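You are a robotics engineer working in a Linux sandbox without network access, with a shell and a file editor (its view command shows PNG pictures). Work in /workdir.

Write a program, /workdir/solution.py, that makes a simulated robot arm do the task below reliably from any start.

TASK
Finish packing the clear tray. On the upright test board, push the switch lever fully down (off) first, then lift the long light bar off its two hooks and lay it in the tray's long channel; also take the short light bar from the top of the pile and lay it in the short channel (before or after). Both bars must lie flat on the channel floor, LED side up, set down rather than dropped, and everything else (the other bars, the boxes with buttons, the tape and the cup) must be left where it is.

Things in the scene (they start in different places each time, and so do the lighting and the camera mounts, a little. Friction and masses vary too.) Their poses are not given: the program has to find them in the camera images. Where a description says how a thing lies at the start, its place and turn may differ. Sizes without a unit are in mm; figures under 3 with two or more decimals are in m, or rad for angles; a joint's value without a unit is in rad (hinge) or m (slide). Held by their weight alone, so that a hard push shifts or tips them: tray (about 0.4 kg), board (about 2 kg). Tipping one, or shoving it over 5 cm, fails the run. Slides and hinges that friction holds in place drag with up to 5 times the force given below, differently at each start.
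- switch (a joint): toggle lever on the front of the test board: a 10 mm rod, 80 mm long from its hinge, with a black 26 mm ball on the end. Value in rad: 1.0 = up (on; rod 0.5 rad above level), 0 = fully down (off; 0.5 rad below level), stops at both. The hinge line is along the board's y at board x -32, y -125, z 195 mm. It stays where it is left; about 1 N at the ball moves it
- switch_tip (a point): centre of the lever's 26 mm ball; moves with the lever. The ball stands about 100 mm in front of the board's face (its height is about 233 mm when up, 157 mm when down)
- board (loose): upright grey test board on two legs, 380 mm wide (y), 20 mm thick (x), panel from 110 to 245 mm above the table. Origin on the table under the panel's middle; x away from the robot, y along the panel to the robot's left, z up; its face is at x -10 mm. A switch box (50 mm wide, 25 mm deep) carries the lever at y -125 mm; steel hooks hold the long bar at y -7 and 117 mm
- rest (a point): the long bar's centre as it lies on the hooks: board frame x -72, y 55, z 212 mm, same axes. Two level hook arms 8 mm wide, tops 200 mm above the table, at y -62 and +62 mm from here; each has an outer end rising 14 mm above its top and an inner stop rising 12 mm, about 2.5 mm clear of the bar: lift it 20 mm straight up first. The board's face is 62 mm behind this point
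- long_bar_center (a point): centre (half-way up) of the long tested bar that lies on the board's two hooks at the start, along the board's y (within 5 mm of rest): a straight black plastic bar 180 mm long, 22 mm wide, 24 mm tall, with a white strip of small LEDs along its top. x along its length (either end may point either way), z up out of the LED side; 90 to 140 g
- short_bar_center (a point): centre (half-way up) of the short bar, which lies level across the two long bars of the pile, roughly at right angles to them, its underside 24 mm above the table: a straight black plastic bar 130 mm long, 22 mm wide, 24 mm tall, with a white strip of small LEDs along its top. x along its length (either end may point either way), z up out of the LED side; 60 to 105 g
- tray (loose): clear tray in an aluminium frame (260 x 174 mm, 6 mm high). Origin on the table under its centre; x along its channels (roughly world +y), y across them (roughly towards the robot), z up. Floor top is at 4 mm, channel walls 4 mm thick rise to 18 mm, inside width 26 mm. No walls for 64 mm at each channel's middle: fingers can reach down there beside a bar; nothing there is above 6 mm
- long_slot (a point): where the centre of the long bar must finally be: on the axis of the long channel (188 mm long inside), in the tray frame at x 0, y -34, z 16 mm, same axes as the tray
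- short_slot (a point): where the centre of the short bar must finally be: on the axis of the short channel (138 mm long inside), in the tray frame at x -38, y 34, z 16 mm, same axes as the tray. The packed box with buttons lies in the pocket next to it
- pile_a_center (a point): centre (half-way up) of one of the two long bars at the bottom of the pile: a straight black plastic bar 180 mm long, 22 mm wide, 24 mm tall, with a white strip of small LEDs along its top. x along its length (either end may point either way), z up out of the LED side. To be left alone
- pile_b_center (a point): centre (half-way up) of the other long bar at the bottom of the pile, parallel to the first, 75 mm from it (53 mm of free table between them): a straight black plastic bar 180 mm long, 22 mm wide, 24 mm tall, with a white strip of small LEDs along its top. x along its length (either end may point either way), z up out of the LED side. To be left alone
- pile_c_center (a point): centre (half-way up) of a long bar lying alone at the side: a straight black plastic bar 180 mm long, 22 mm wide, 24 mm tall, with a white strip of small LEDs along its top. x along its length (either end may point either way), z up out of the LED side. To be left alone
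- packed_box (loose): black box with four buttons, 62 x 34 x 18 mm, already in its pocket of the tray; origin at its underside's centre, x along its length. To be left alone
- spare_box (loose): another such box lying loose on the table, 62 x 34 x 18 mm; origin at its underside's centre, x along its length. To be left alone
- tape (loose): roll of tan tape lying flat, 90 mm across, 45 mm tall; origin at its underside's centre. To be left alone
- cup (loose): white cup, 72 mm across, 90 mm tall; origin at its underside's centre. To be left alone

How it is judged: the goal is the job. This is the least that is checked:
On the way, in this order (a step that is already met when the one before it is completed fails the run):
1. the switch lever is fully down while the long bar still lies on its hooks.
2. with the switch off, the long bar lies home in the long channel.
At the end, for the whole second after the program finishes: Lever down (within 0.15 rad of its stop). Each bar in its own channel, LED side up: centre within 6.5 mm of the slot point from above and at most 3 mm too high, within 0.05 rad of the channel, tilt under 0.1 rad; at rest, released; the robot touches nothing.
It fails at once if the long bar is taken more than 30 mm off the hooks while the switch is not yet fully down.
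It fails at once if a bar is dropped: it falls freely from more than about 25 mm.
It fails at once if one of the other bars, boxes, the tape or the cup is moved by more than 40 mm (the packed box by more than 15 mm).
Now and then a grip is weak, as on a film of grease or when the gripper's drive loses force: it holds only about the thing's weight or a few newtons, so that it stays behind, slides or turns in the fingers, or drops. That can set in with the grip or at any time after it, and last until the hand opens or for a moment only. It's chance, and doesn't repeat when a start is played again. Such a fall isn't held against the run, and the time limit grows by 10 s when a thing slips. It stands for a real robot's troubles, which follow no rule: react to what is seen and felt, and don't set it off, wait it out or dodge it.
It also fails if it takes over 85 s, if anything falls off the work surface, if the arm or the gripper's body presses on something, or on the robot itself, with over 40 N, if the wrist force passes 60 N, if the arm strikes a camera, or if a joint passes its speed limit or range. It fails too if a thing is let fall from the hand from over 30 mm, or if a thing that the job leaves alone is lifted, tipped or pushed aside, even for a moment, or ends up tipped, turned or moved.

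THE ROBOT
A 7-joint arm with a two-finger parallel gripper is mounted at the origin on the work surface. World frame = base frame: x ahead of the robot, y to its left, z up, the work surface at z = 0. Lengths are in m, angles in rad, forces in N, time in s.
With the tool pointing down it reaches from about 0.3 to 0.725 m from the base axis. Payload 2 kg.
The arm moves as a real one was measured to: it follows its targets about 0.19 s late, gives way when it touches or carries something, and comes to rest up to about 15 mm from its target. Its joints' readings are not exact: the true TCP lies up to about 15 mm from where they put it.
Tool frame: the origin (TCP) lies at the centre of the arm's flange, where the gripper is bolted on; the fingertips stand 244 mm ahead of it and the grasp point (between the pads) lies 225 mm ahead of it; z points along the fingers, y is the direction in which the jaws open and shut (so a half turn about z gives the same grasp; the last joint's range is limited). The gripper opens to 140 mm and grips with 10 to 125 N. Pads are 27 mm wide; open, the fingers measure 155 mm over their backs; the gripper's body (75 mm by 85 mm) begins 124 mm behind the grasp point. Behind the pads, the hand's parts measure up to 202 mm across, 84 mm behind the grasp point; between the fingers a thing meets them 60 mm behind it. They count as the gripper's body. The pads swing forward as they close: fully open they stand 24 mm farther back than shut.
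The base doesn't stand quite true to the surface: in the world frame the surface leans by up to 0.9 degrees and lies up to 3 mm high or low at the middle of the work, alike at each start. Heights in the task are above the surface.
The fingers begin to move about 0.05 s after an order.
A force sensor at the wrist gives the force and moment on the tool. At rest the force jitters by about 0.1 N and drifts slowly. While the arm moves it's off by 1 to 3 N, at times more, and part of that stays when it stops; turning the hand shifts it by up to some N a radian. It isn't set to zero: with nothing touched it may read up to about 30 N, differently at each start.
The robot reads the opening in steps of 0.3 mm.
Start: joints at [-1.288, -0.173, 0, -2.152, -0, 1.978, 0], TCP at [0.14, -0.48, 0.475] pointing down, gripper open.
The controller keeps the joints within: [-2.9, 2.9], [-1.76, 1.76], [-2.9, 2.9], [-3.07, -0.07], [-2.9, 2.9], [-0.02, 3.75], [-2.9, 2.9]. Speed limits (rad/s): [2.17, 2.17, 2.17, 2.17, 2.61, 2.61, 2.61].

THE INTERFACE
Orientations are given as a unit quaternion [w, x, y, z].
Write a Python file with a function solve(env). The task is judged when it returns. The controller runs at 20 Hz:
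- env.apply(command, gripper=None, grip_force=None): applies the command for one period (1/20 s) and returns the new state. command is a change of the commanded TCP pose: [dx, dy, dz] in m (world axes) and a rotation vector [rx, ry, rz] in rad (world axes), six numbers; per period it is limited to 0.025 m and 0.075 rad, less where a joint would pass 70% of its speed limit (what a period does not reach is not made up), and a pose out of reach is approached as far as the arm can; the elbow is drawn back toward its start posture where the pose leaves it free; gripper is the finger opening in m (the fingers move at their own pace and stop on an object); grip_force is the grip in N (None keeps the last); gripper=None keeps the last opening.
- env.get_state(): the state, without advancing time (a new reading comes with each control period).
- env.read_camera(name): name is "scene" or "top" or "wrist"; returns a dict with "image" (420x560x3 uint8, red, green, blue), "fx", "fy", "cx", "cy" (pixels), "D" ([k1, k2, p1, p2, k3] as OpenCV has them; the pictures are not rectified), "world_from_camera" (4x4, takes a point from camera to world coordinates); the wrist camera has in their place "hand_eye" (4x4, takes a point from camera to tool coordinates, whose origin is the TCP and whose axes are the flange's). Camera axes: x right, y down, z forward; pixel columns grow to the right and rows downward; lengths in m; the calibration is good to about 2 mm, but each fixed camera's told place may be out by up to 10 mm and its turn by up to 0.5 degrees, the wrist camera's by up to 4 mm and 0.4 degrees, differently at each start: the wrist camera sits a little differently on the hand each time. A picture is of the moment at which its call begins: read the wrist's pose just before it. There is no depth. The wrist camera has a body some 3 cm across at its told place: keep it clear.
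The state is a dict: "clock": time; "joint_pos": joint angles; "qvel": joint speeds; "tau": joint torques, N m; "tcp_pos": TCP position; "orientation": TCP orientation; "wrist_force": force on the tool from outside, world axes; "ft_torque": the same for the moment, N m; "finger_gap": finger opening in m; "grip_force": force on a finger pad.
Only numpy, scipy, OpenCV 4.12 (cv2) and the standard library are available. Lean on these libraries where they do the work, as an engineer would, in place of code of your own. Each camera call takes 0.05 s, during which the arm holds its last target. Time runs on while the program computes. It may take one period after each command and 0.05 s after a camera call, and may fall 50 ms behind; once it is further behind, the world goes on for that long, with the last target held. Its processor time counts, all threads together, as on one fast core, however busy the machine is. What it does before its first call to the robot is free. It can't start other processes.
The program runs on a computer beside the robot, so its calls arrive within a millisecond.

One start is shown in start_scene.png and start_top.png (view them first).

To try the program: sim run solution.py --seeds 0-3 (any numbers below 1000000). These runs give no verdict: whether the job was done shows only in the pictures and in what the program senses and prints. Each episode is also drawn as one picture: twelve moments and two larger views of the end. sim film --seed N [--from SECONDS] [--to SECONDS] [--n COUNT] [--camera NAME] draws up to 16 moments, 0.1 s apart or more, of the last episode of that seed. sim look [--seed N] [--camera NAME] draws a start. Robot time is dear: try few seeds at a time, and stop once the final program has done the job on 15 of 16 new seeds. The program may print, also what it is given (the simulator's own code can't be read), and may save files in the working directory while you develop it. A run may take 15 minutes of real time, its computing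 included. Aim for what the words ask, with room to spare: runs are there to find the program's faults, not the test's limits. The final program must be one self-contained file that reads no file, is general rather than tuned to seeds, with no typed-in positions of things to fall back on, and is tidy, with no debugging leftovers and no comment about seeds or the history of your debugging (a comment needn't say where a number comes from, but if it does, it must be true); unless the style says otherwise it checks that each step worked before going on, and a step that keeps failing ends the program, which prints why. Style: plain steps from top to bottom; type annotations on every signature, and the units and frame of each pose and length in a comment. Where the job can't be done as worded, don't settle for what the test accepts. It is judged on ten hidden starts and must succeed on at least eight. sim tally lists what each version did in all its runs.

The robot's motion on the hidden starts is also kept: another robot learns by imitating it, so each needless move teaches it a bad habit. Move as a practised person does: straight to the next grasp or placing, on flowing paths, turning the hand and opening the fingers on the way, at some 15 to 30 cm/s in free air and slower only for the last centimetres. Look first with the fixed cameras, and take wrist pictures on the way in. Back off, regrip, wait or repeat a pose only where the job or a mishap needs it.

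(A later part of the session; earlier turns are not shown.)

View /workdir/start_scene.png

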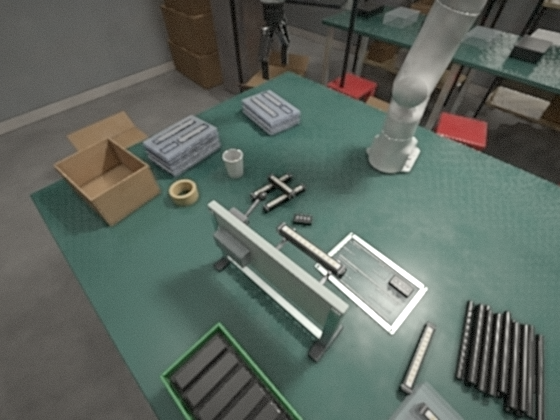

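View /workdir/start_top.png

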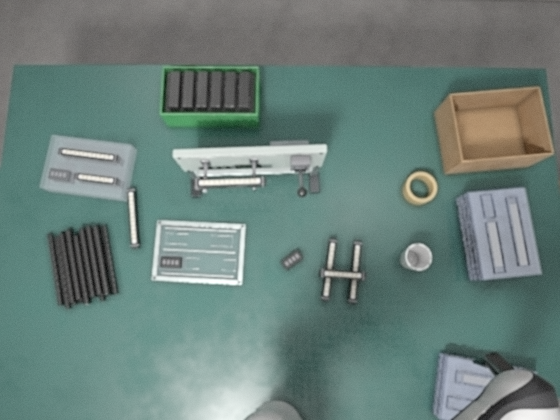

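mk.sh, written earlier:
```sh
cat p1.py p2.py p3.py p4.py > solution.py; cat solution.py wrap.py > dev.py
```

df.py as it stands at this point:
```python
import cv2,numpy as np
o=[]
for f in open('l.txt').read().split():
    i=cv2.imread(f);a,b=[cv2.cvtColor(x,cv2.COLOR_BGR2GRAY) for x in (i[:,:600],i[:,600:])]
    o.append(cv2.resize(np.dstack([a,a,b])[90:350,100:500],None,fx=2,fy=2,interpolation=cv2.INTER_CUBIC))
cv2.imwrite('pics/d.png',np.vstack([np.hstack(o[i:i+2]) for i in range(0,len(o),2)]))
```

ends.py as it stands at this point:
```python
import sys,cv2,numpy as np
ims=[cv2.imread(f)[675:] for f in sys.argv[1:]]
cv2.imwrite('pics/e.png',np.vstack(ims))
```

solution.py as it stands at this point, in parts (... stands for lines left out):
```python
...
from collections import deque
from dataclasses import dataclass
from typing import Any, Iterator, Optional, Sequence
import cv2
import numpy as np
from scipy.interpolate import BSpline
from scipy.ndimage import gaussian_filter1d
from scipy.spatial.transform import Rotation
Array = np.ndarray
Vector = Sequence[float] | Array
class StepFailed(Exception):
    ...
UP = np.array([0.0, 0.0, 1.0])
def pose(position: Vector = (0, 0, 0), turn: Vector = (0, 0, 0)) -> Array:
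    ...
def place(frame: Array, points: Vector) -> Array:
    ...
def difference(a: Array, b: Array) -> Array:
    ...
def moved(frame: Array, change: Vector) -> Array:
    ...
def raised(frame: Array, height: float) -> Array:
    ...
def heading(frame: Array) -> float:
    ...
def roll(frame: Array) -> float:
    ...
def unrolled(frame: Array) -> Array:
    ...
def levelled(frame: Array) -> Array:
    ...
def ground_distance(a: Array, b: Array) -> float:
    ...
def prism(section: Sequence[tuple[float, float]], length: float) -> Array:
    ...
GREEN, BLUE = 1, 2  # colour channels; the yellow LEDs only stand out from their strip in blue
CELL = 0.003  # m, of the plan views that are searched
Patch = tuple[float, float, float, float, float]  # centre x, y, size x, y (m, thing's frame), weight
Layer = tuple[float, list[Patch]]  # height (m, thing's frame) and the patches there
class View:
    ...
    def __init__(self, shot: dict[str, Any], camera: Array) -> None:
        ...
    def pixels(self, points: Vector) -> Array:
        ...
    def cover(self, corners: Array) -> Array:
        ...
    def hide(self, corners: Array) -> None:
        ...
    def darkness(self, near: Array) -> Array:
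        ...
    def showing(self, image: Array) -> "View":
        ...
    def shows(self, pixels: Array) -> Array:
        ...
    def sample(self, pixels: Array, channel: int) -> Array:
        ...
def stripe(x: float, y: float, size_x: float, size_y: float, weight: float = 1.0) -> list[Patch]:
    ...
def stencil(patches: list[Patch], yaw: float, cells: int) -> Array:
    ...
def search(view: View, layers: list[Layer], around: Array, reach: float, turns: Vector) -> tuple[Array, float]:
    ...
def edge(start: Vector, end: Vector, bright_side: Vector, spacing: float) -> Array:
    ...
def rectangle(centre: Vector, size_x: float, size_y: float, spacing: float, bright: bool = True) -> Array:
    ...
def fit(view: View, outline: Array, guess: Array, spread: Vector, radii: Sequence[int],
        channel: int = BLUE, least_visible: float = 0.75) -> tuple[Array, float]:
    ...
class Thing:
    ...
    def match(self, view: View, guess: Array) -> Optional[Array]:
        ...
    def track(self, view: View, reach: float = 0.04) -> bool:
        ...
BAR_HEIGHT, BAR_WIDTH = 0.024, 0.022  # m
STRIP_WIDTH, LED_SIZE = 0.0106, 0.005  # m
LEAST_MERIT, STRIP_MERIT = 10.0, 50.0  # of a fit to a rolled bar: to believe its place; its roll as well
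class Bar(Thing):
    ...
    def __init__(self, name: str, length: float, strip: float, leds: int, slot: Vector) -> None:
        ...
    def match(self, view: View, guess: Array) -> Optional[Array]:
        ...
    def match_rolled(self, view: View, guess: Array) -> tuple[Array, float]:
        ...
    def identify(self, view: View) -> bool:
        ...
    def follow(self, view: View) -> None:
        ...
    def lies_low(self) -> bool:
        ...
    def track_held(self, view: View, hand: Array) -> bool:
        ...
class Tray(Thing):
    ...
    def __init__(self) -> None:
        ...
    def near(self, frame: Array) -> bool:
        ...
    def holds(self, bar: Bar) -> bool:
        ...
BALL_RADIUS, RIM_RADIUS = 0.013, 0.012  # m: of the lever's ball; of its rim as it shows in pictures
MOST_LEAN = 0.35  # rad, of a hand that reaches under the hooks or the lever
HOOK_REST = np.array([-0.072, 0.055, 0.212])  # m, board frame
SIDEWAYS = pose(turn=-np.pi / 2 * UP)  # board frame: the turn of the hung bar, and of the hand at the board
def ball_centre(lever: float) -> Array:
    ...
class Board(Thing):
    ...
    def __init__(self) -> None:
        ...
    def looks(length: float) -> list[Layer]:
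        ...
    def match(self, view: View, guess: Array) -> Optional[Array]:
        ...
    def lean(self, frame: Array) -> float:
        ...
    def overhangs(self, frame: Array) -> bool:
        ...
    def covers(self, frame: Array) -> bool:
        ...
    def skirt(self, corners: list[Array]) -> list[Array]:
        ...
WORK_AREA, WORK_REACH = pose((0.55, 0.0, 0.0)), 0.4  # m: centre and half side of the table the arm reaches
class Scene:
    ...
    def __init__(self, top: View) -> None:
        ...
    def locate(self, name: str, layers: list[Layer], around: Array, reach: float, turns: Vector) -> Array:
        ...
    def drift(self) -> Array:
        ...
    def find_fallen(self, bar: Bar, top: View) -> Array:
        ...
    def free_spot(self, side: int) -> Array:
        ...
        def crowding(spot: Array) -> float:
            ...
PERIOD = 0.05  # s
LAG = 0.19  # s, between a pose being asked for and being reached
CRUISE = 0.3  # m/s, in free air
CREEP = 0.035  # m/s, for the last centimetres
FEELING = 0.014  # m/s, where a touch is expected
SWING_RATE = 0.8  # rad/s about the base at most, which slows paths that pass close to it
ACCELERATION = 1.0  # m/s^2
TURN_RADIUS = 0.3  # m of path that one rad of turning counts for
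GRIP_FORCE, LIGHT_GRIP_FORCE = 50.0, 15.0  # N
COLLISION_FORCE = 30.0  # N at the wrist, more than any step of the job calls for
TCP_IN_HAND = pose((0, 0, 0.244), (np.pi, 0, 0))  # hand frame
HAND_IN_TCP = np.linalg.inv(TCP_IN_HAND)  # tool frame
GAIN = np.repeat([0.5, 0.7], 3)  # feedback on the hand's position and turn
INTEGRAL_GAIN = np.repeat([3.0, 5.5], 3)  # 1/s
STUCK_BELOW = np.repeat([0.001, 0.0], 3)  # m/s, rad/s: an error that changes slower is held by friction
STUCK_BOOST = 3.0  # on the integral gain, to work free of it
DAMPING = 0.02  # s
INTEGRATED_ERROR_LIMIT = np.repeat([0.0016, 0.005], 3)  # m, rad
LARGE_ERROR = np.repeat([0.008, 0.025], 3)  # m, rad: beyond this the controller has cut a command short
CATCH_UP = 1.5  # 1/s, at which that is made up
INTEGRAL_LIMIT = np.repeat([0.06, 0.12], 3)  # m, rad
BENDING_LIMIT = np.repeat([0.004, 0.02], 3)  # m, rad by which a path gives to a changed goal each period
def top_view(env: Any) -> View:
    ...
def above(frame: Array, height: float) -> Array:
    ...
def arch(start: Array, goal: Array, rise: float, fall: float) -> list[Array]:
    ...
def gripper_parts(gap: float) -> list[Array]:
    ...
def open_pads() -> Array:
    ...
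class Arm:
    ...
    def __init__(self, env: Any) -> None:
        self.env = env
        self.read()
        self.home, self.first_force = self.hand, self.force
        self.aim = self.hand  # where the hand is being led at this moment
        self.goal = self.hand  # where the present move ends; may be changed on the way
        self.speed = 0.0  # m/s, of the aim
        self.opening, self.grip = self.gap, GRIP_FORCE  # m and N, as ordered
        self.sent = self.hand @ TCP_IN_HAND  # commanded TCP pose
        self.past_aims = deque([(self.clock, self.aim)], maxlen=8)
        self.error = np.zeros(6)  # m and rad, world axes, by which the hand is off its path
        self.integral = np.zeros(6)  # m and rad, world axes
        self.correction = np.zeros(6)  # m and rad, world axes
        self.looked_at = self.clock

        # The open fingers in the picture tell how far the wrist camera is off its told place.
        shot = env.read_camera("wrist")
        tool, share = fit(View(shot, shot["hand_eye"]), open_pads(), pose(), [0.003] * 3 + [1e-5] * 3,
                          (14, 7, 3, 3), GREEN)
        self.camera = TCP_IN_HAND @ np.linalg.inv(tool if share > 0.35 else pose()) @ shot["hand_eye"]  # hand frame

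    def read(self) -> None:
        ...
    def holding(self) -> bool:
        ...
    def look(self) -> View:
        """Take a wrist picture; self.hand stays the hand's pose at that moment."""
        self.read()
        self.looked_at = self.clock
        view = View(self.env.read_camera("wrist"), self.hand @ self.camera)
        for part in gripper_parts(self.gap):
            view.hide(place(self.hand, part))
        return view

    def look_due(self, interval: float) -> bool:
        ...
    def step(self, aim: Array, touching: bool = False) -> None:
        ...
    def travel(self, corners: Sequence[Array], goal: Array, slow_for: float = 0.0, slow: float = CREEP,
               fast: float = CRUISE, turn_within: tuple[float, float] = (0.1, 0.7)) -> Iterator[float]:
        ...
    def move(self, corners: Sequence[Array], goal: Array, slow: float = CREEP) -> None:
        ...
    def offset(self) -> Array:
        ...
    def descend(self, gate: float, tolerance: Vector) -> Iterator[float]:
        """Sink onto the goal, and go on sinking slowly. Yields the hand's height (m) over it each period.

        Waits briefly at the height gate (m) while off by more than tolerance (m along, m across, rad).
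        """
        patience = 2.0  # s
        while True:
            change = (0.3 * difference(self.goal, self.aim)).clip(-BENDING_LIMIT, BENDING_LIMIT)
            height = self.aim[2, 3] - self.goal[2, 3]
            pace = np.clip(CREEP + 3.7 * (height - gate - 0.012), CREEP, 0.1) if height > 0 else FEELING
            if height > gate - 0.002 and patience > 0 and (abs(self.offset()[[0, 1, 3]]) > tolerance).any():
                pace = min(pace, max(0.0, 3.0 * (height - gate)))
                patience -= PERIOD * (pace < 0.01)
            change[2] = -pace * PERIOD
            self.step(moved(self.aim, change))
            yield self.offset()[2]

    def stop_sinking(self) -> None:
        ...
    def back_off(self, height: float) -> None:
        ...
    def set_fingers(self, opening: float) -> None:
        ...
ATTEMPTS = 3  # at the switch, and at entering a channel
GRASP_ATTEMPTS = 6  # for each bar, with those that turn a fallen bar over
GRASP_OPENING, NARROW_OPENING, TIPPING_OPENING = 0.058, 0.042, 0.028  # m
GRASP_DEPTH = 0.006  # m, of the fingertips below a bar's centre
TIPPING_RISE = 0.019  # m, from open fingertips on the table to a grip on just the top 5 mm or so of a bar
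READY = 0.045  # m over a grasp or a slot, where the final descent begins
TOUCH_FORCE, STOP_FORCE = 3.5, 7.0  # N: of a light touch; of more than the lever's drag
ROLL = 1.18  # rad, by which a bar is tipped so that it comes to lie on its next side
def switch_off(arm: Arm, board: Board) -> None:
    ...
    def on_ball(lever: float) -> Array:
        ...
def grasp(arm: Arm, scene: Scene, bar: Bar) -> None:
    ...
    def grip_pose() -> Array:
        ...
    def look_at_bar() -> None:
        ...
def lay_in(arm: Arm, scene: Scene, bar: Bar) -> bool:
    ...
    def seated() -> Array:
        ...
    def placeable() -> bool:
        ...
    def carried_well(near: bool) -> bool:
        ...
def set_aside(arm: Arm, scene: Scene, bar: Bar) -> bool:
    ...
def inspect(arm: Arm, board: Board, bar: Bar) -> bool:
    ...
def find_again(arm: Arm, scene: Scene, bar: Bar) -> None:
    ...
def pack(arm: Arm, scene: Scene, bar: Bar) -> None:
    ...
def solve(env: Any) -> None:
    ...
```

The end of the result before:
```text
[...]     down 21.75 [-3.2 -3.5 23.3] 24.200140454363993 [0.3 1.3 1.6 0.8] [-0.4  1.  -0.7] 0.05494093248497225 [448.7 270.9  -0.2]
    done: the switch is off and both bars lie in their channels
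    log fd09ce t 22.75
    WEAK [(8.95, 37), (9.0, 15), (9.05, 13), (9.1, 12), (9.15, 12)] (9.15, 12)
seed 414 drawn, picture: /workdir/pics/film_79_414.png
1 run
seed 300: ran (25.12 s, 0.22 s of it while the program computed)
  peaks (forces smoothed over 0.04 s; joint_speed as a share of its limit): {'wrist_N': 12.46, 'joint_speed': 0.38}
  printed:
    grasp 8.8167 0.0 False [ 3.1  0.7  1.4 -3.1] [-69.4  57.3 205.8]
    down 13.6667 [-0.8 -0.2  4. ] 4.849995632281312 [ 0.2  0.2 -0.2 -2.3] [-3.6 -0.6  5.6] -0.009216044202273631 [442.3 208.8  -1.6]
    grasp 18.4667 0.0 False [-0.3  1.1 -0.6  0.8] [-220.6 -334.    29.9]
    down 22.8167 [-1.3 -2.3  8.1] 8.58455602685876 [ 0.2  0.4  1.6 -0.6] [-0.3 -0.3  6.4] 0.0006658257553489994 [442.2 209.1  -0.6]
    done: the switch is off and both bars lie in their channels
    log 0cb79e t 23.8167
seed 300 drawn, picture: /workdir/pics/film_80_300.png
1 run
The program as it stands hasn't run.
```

```bash
cd /workdir && python3 - <<'E'
s=open('p3.py').read()
def rep(a,b):
    global s
    assert a in s,a
    s=s.replace(a,b)
rep("CREEP, 0.1) if height > 0 else FEELING","CREEP, 0.1) if height > 0.003 else FEELING")
rep('''        self.read()
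        self.past_aims.append((self.clock, aim))
        if np.linalg.norm(self.force - self.first_force) > COLLISION_FORCE:
''','''        earlier_force = self.force
        self.read()
        self.past_aims.append((self.clock, aim))
        if min(np.linalg.norm(force - self.first_force) for force in (earlier_force, self.force)) > COLLISION_FORCE:
''')
rep("# N at the wrist, more than any step of the job calls for","# N at the wrist for two readings running, more than any step of the job calls for")
open('p3.py','w').write(s)
E
sh mk.sh; awk 'length>120{print FILENAME":"NR": "length}' solution.py; md5sum solution.py; sim tally dev.py | tail -2; sim run solution.py --seeds 500-503; sim run solution.py --seeds 504-507; sim tally | tail -1
```

```text
209e8e07777dc2d3339ff67bed637c11  solution.py
version 29, dev.py: 2 runs, on seeds 300,414; peak wrist force 12 N, highest fall 0 mm, largest shift of a thing to be left alone 2 mm
The program as it stands hasn't run.
seed 500: ran (28.66 s, 0.26 s of it while the program computed)
  peaks (forces smoothed over 0.04 s; joint_speed as a share of its limit): {'wrist_N': 9.67, 'joint_speed': 0.56}
  printed:
    done: the switch is off and both bars lie in their channels
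seed 501: ran (25.5 s, 0.25 s of it while the program computed)
  peaks (forces smoothed over 0.04 s; joint_speed as a share of its limit): {'wrist_N': 10.5, 'joint_speed': 0.41}
  printed:
    done: the switch is off and both bars lie in their channels
seed 502: ran (24.4 s, 0.25 s of it while the program computed)
  peaks (forces smoothed over 0.04 s; joint_speed as a share of its limit): {'wrist_N': 11.29, 'joint_speed': 0.33}
  printed:
    done: the switch is off and both bars lie in their channels
seed 503: ran (24.04 s, 0.24 s of it while the program computed)
  peaks (forces smoothed over 0.04 s; joint_speed as a share of its limit): {'wrist_N': 10.58, 'joint_speed': 0.33}
  printed:
    done: the switch is off and both bars lie in their channels
seed 500 drawn, picture: /workdir/pics/film_84_500.png
seed 501 drawn, picture: /workdir/pics/film_84_501.png
seed 502 drawn, picture: /workdir/pics/film_84_502.png
seed 503 drawn, picture: /workdir/pics/film_84_503.png
4 run
seed 504: ran (25.26 s, 0.26 s of it while the program computed)
  peaks (forces smoothed over 0.04 s; joint_speed as a share of its limit): {'wrist_N': 10.71, 'joint_speed': 0.33}
  printed:
    done: the switch is off and both bars lie in their channels
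seed 505: ran (25.23 s, 0.23 s of it while the program computed)
  peaks (forces smoothed over 0.04 s; joint_speed as a share of its limit): {'wrist_N': 11.11, 'joint_speed': 0.33}
  printed:
    done: the switch is off and both bars lie in their channels
seed 506: ran (24.89 s, 0.24 s of it while the program computed)
  peaks (forces smoothed over 0.04 s; joint_speed as a share of its limit): {'wrist_N': 11.11, 'joint_speed': 0.38}
  printed:
    done: the switch is off and both bars lie in their channels
seed 507: ran (26.45 s, 0.25 s of it while the program computed)
  peaks (forces smoothed over 0.04 s; joint_speed as a share of its limit): {'wrist_N': 10.45, 'joint_speed': 0.37}
  printed:
    done: the switch is off and both bars lie in their channels
seed 504 drawn, picture: /workdir/pics/film_88_504.png
seed 505 drawn, picture: /workdir/pics/film_88_505.png
seed 506 drawn, picture: /workdir/pics/film_88_506.png
seed 507 drawn, picture: /workdir/pics/film_88_507.png
4 run
version 30, solution.py as it stands: 8 runs, on seeds 500-507; peak wrist force 11 N, highest fall 1 mm, largest shift of a thing to be left alone 0 mm
```

```bash
cd /workdir && sim run solution.py --seeds 508-511; sim run solution.py --seeds 512-515; sim tally | tail -1; for s in $(seq 500 515); do sim film --seed $s --n 2 --camera top; done | sed 's/picture: //' > l.txt; python3 - <<'E'
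import cv2,numpy as np,glob
o=[]
for f in open('l.txt').read().split():
    i=cv2.imread(f);a,b=[cv2.cvtColor(x,cv2.COLOR_BGR2GRAY) for x in (i[:,:600],i[:,600:])]
    o.append(cv2.resize(np.dstack([a,a,b])[120:350,110:490],None,fx=1.3,fy=1.3,interpolation=cv2.INTER_CUBIC))
cv2.imwrite('pics/d.png',np.vstack([np.hstack(o[i:i+4]) for i in range(0,16,4)]))
o=[cv2.imread(glob.glob(f'pics/film_*_{s}.png')[0])[675:1075,150:480] for s in range(500,516)]
cv2.imwrite('pics/e.png',np.vstack([np.hstack(o[i:i+4]) for i in range(0,16,4)]))
E
```

View /workdir/pics/e.png

View /workdir/pics/d.png

```text
seed 508: ran (24.89 s, 0.24 s of it while the program computed)
  peaks (forces smoothed over 0.04 s; joint_speed as a share of its limit): {'wrist_N': 11.24, 'joint_speed': 0.35}
  printed:
    done: the switch is off and both bars lie in their channels
seed 509: ran (25.41 s, 0.26 s of it while the program computed)
  peaks (forces smoothed over 0.04 s; joint_speed as a share of its limit): {'wrist_N': 10.99, 'joint_speed': 0.46}
  printed:
    done: the switch is off and both bars lie in their channels
seed 510: ran (25.4 s, 0.25 s of it while the program computed)
  peaks (forces smoothed over 0.04 s; joint_speed as a share of its limit): {'wrist_N': 10.4, 'joint_speed': 0.33}
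  printed:
    done: the switch is off and both bars lie in their channels
seed 511: ran (26.1 s, 0.25 s of it while the program computed)
  peaks (forces smoothed over 0.04 s; joint_speed as a share of its limit): {'wrist_N': 12.34, 'joint_speed': 0.36}
  printed:
    done: the switch is off and both bars lie in their channels
seed 508 drawn, picture: /workdir/pics/film_92_508.png
seed 509 drawn, picture: /workdir/pics/film_92_509.png
seed 510 drawn, picture: /workdir/pics/film_92_510.png
seed 511 drawn, picture: /workdir/pics/film_92_511.png
4 run
seed 512: ran (24.79 s, 0.24 s of it while the program computed)
  peaks (forces smoothed over 0.04 s; joint_speed as a share of its limit): {'wrist_N': 11.16, 'joint_speed': 0.33}
  printed:
    done: the switch is off and both bars lie in their channels
seed 513: ran (24.99 s, 0.24 s of it while the program computed)
  peaks (forces smoothed over 0.04 s; joint_speed as a share of its limit): {'wrist_N': 11.43, 'joint_speed': 0.34}
  printed:
    done: the switch is off and both bars lie in their channels
seed 514: ran (24.32 s, 0.27 s of it while the program computed)
  peaks (forces smoothed over 0.04 s; joint_speed as a share of its limit): {'wrist_N': 10.64, 'joint_speed': 0.45}
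  printed:
    done: the switch is off and both bars lie in their channels
seed 515: ran (28.01 s, 0.26 s of it while the program computed)
  peaks (forces smoothed over 0.04 s; joint_speed as a share of its limit): {'wrist_N': 12.15, 'joint_speed': 0.34}
  printed:
    the long bar is not in its channel: trying again
    done: the switch is off and both bars lie in their channels
seed 512 drawn, picture: /workdir/pics/film_96_512.png
seed 513 drawn, picture: /workdir/pics/film_96_513.png
seed 514 drawn, picture: /workdir/pics/film_96_514.png
seed 515 drawn, picture: /workdir/pics/film_96_515.png
4 run
version 30, solution.py as it stands: 16 runs, on seeds 500-515; peak wrist force 12 N, highest fall 1 mm, largest shift of a thing to be left alone 0 mm
```

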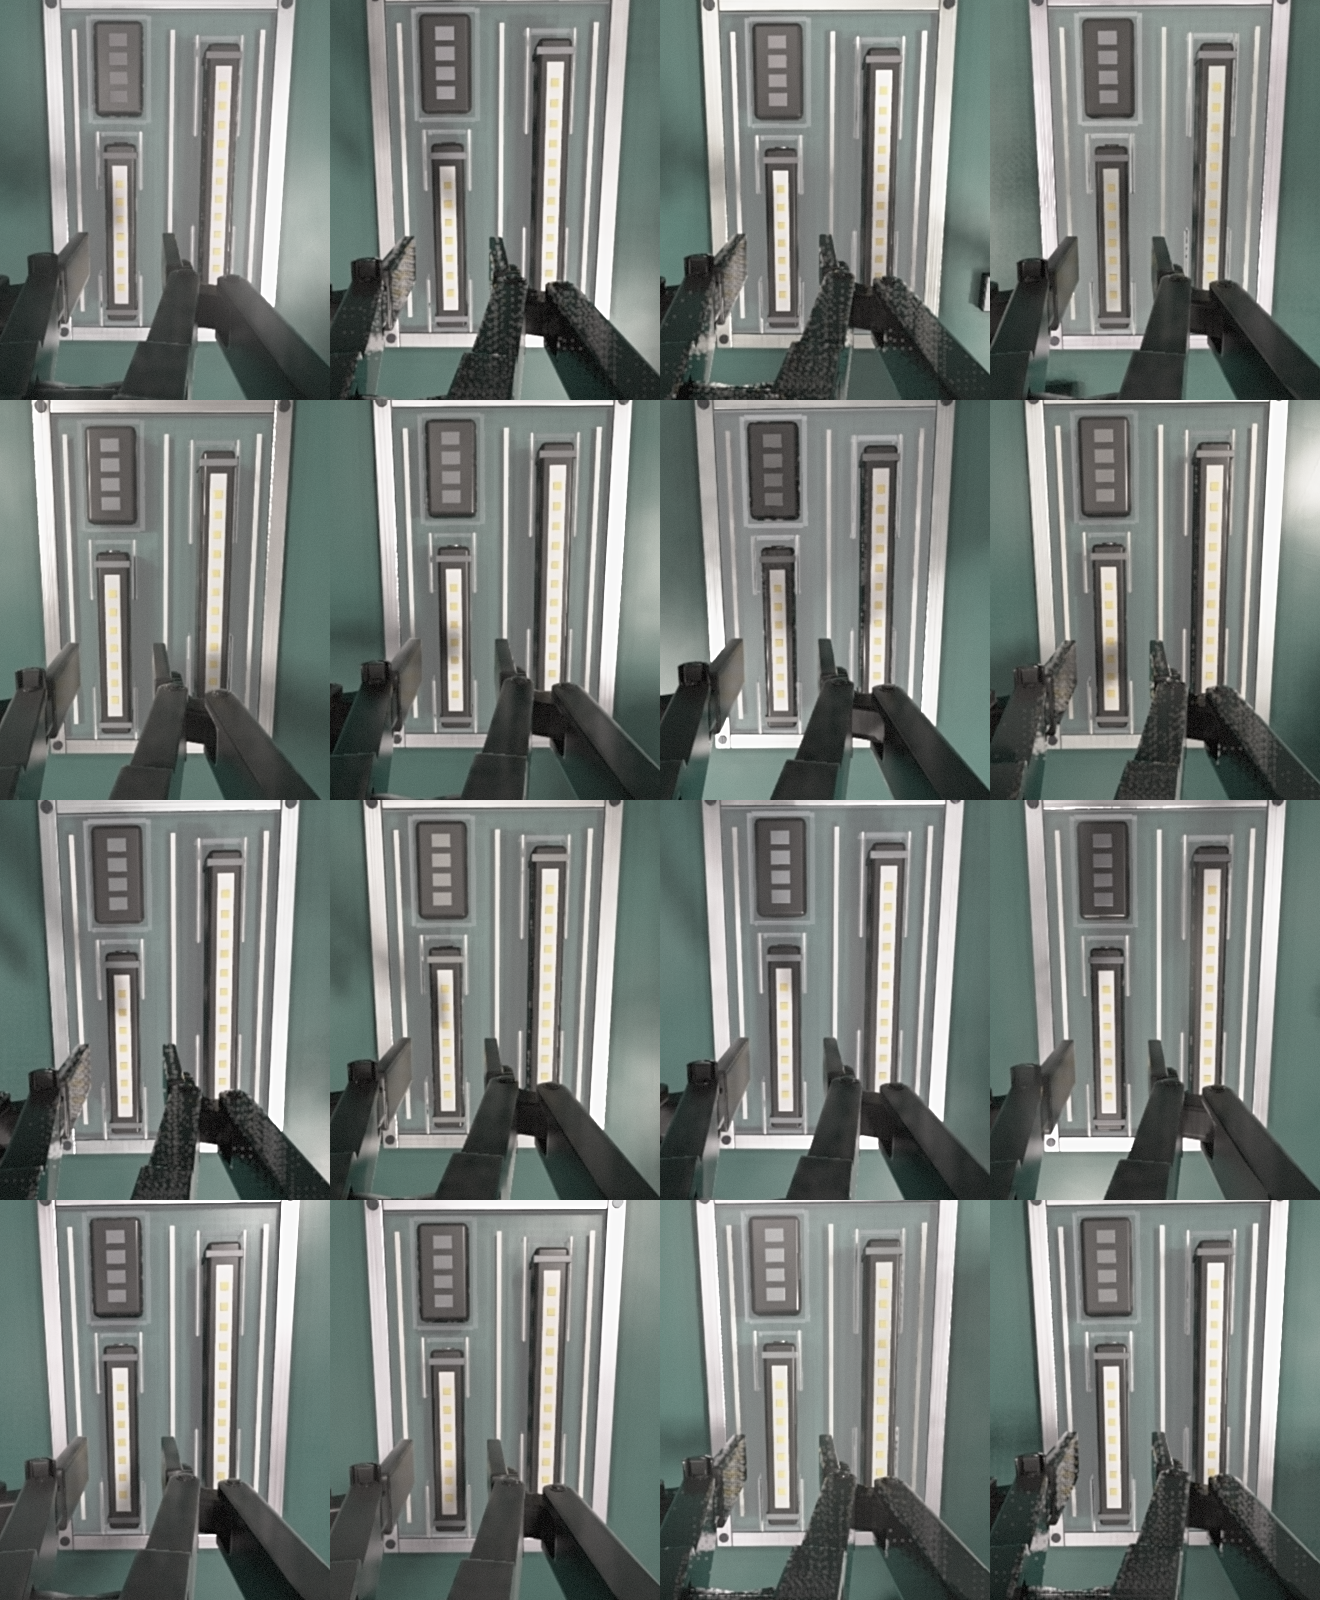

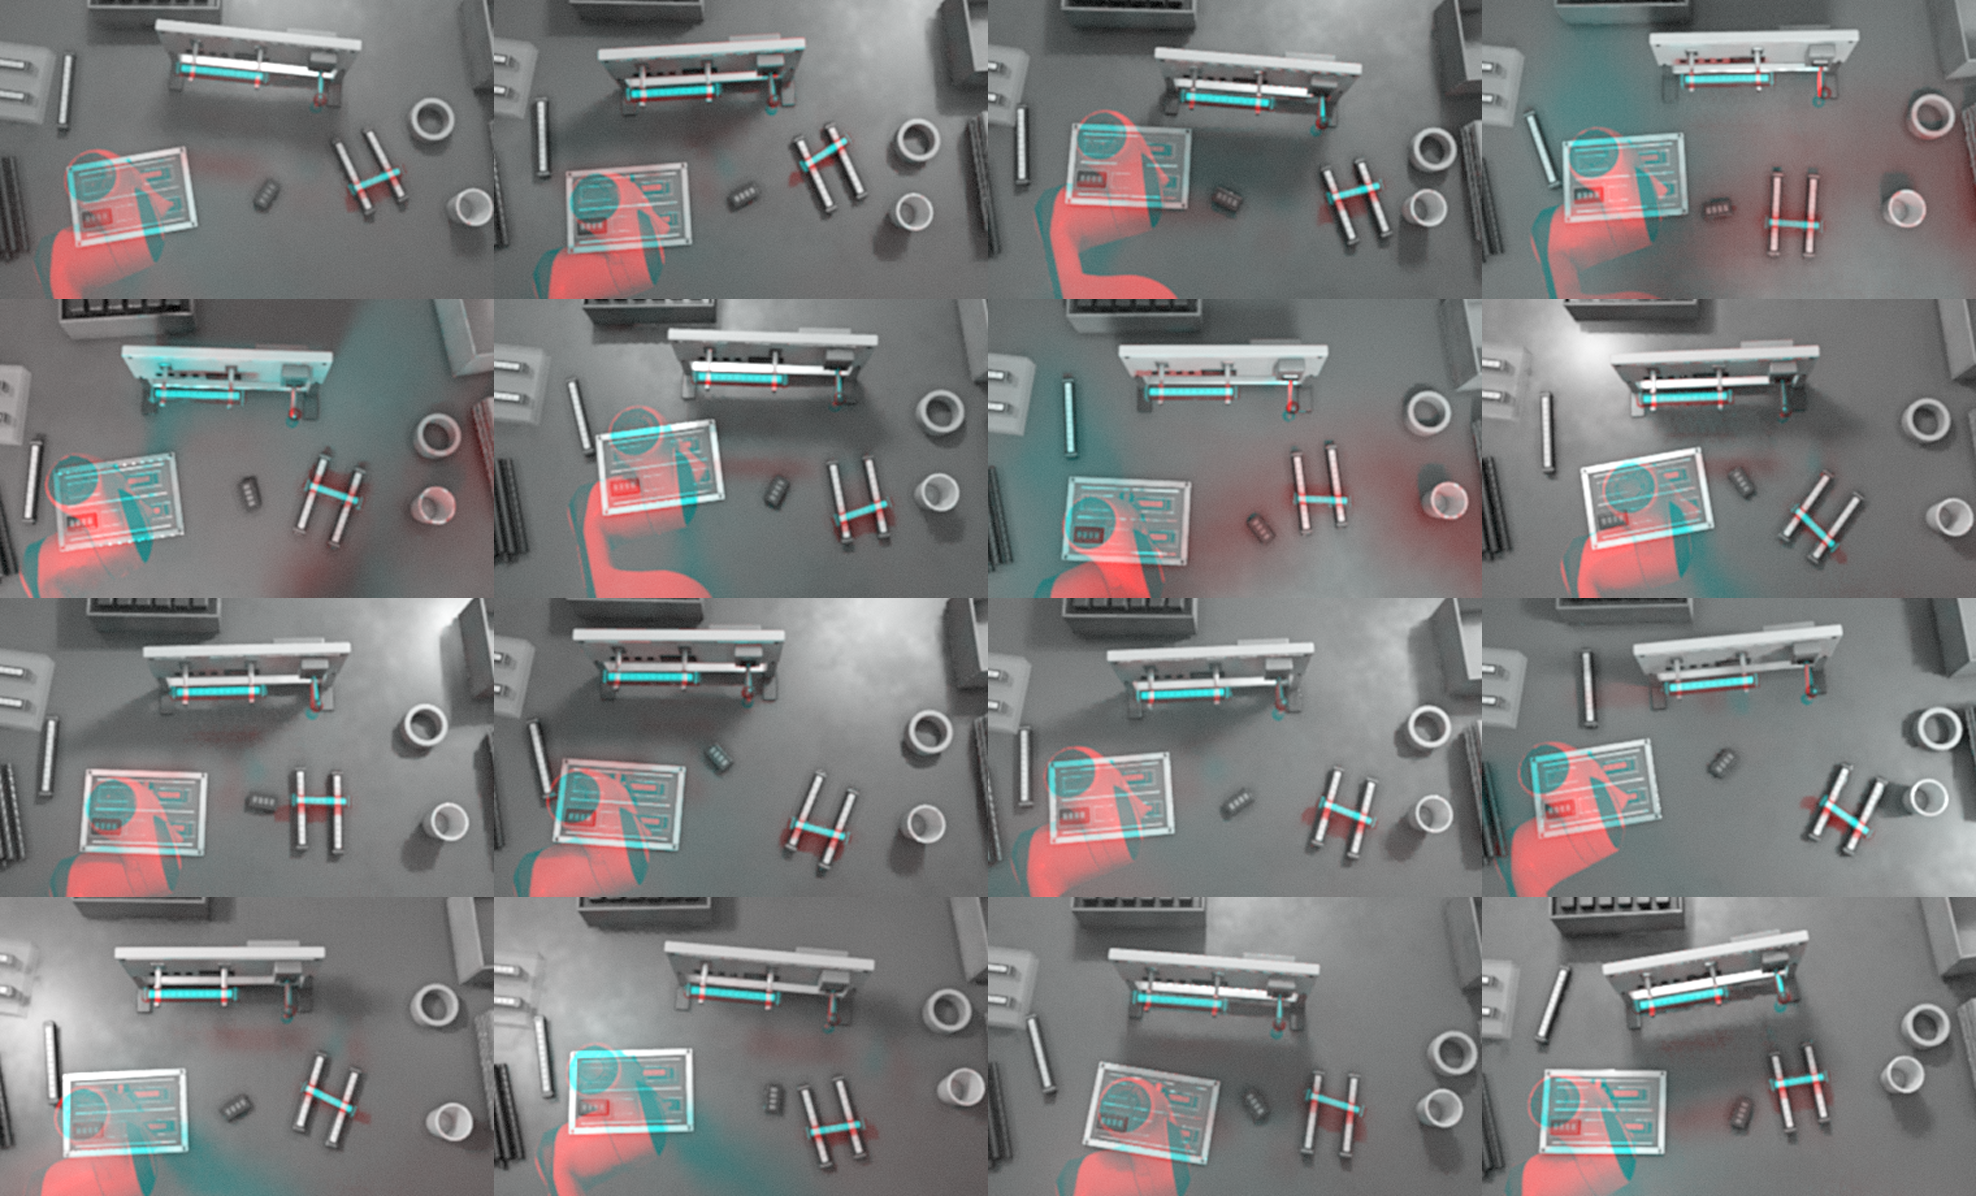

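```bash
cd /workdir && sim film --seed 515 --from 8 --to 13 --n 12 --camera wrist | sed 's/picture: //' | xargs -I{} cp {} pics/a.png; md5sum solution.py; grep -n -i -E "seed|debug|open\(|pickle|print\(" solution.py; wc -l solution.py
```

View /workdir/pics/a.png

```text
209e8e07777dc2d3339ff67bed637c11  solution.py
1012:        print(f"the {bar.name} is not in its channel: trying again")
1032:        print("done: the switch is off and both bars lie in their channels")
1034:        print(f"stopped: {reason}")
1034 solution.py
```

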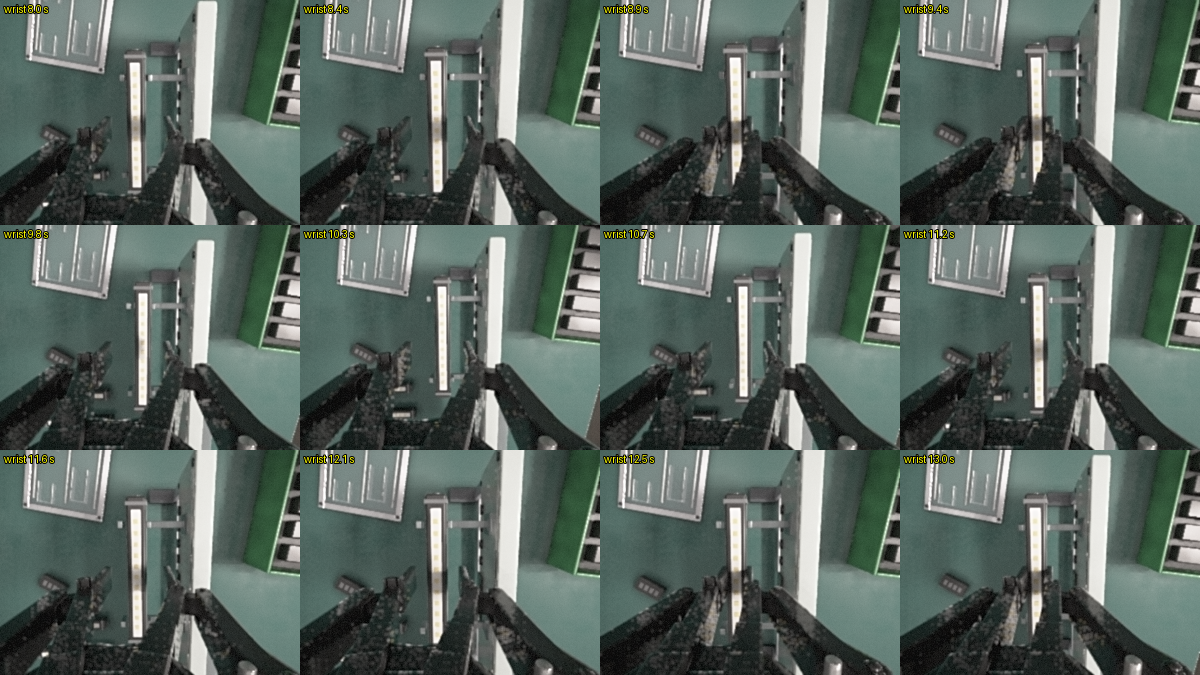

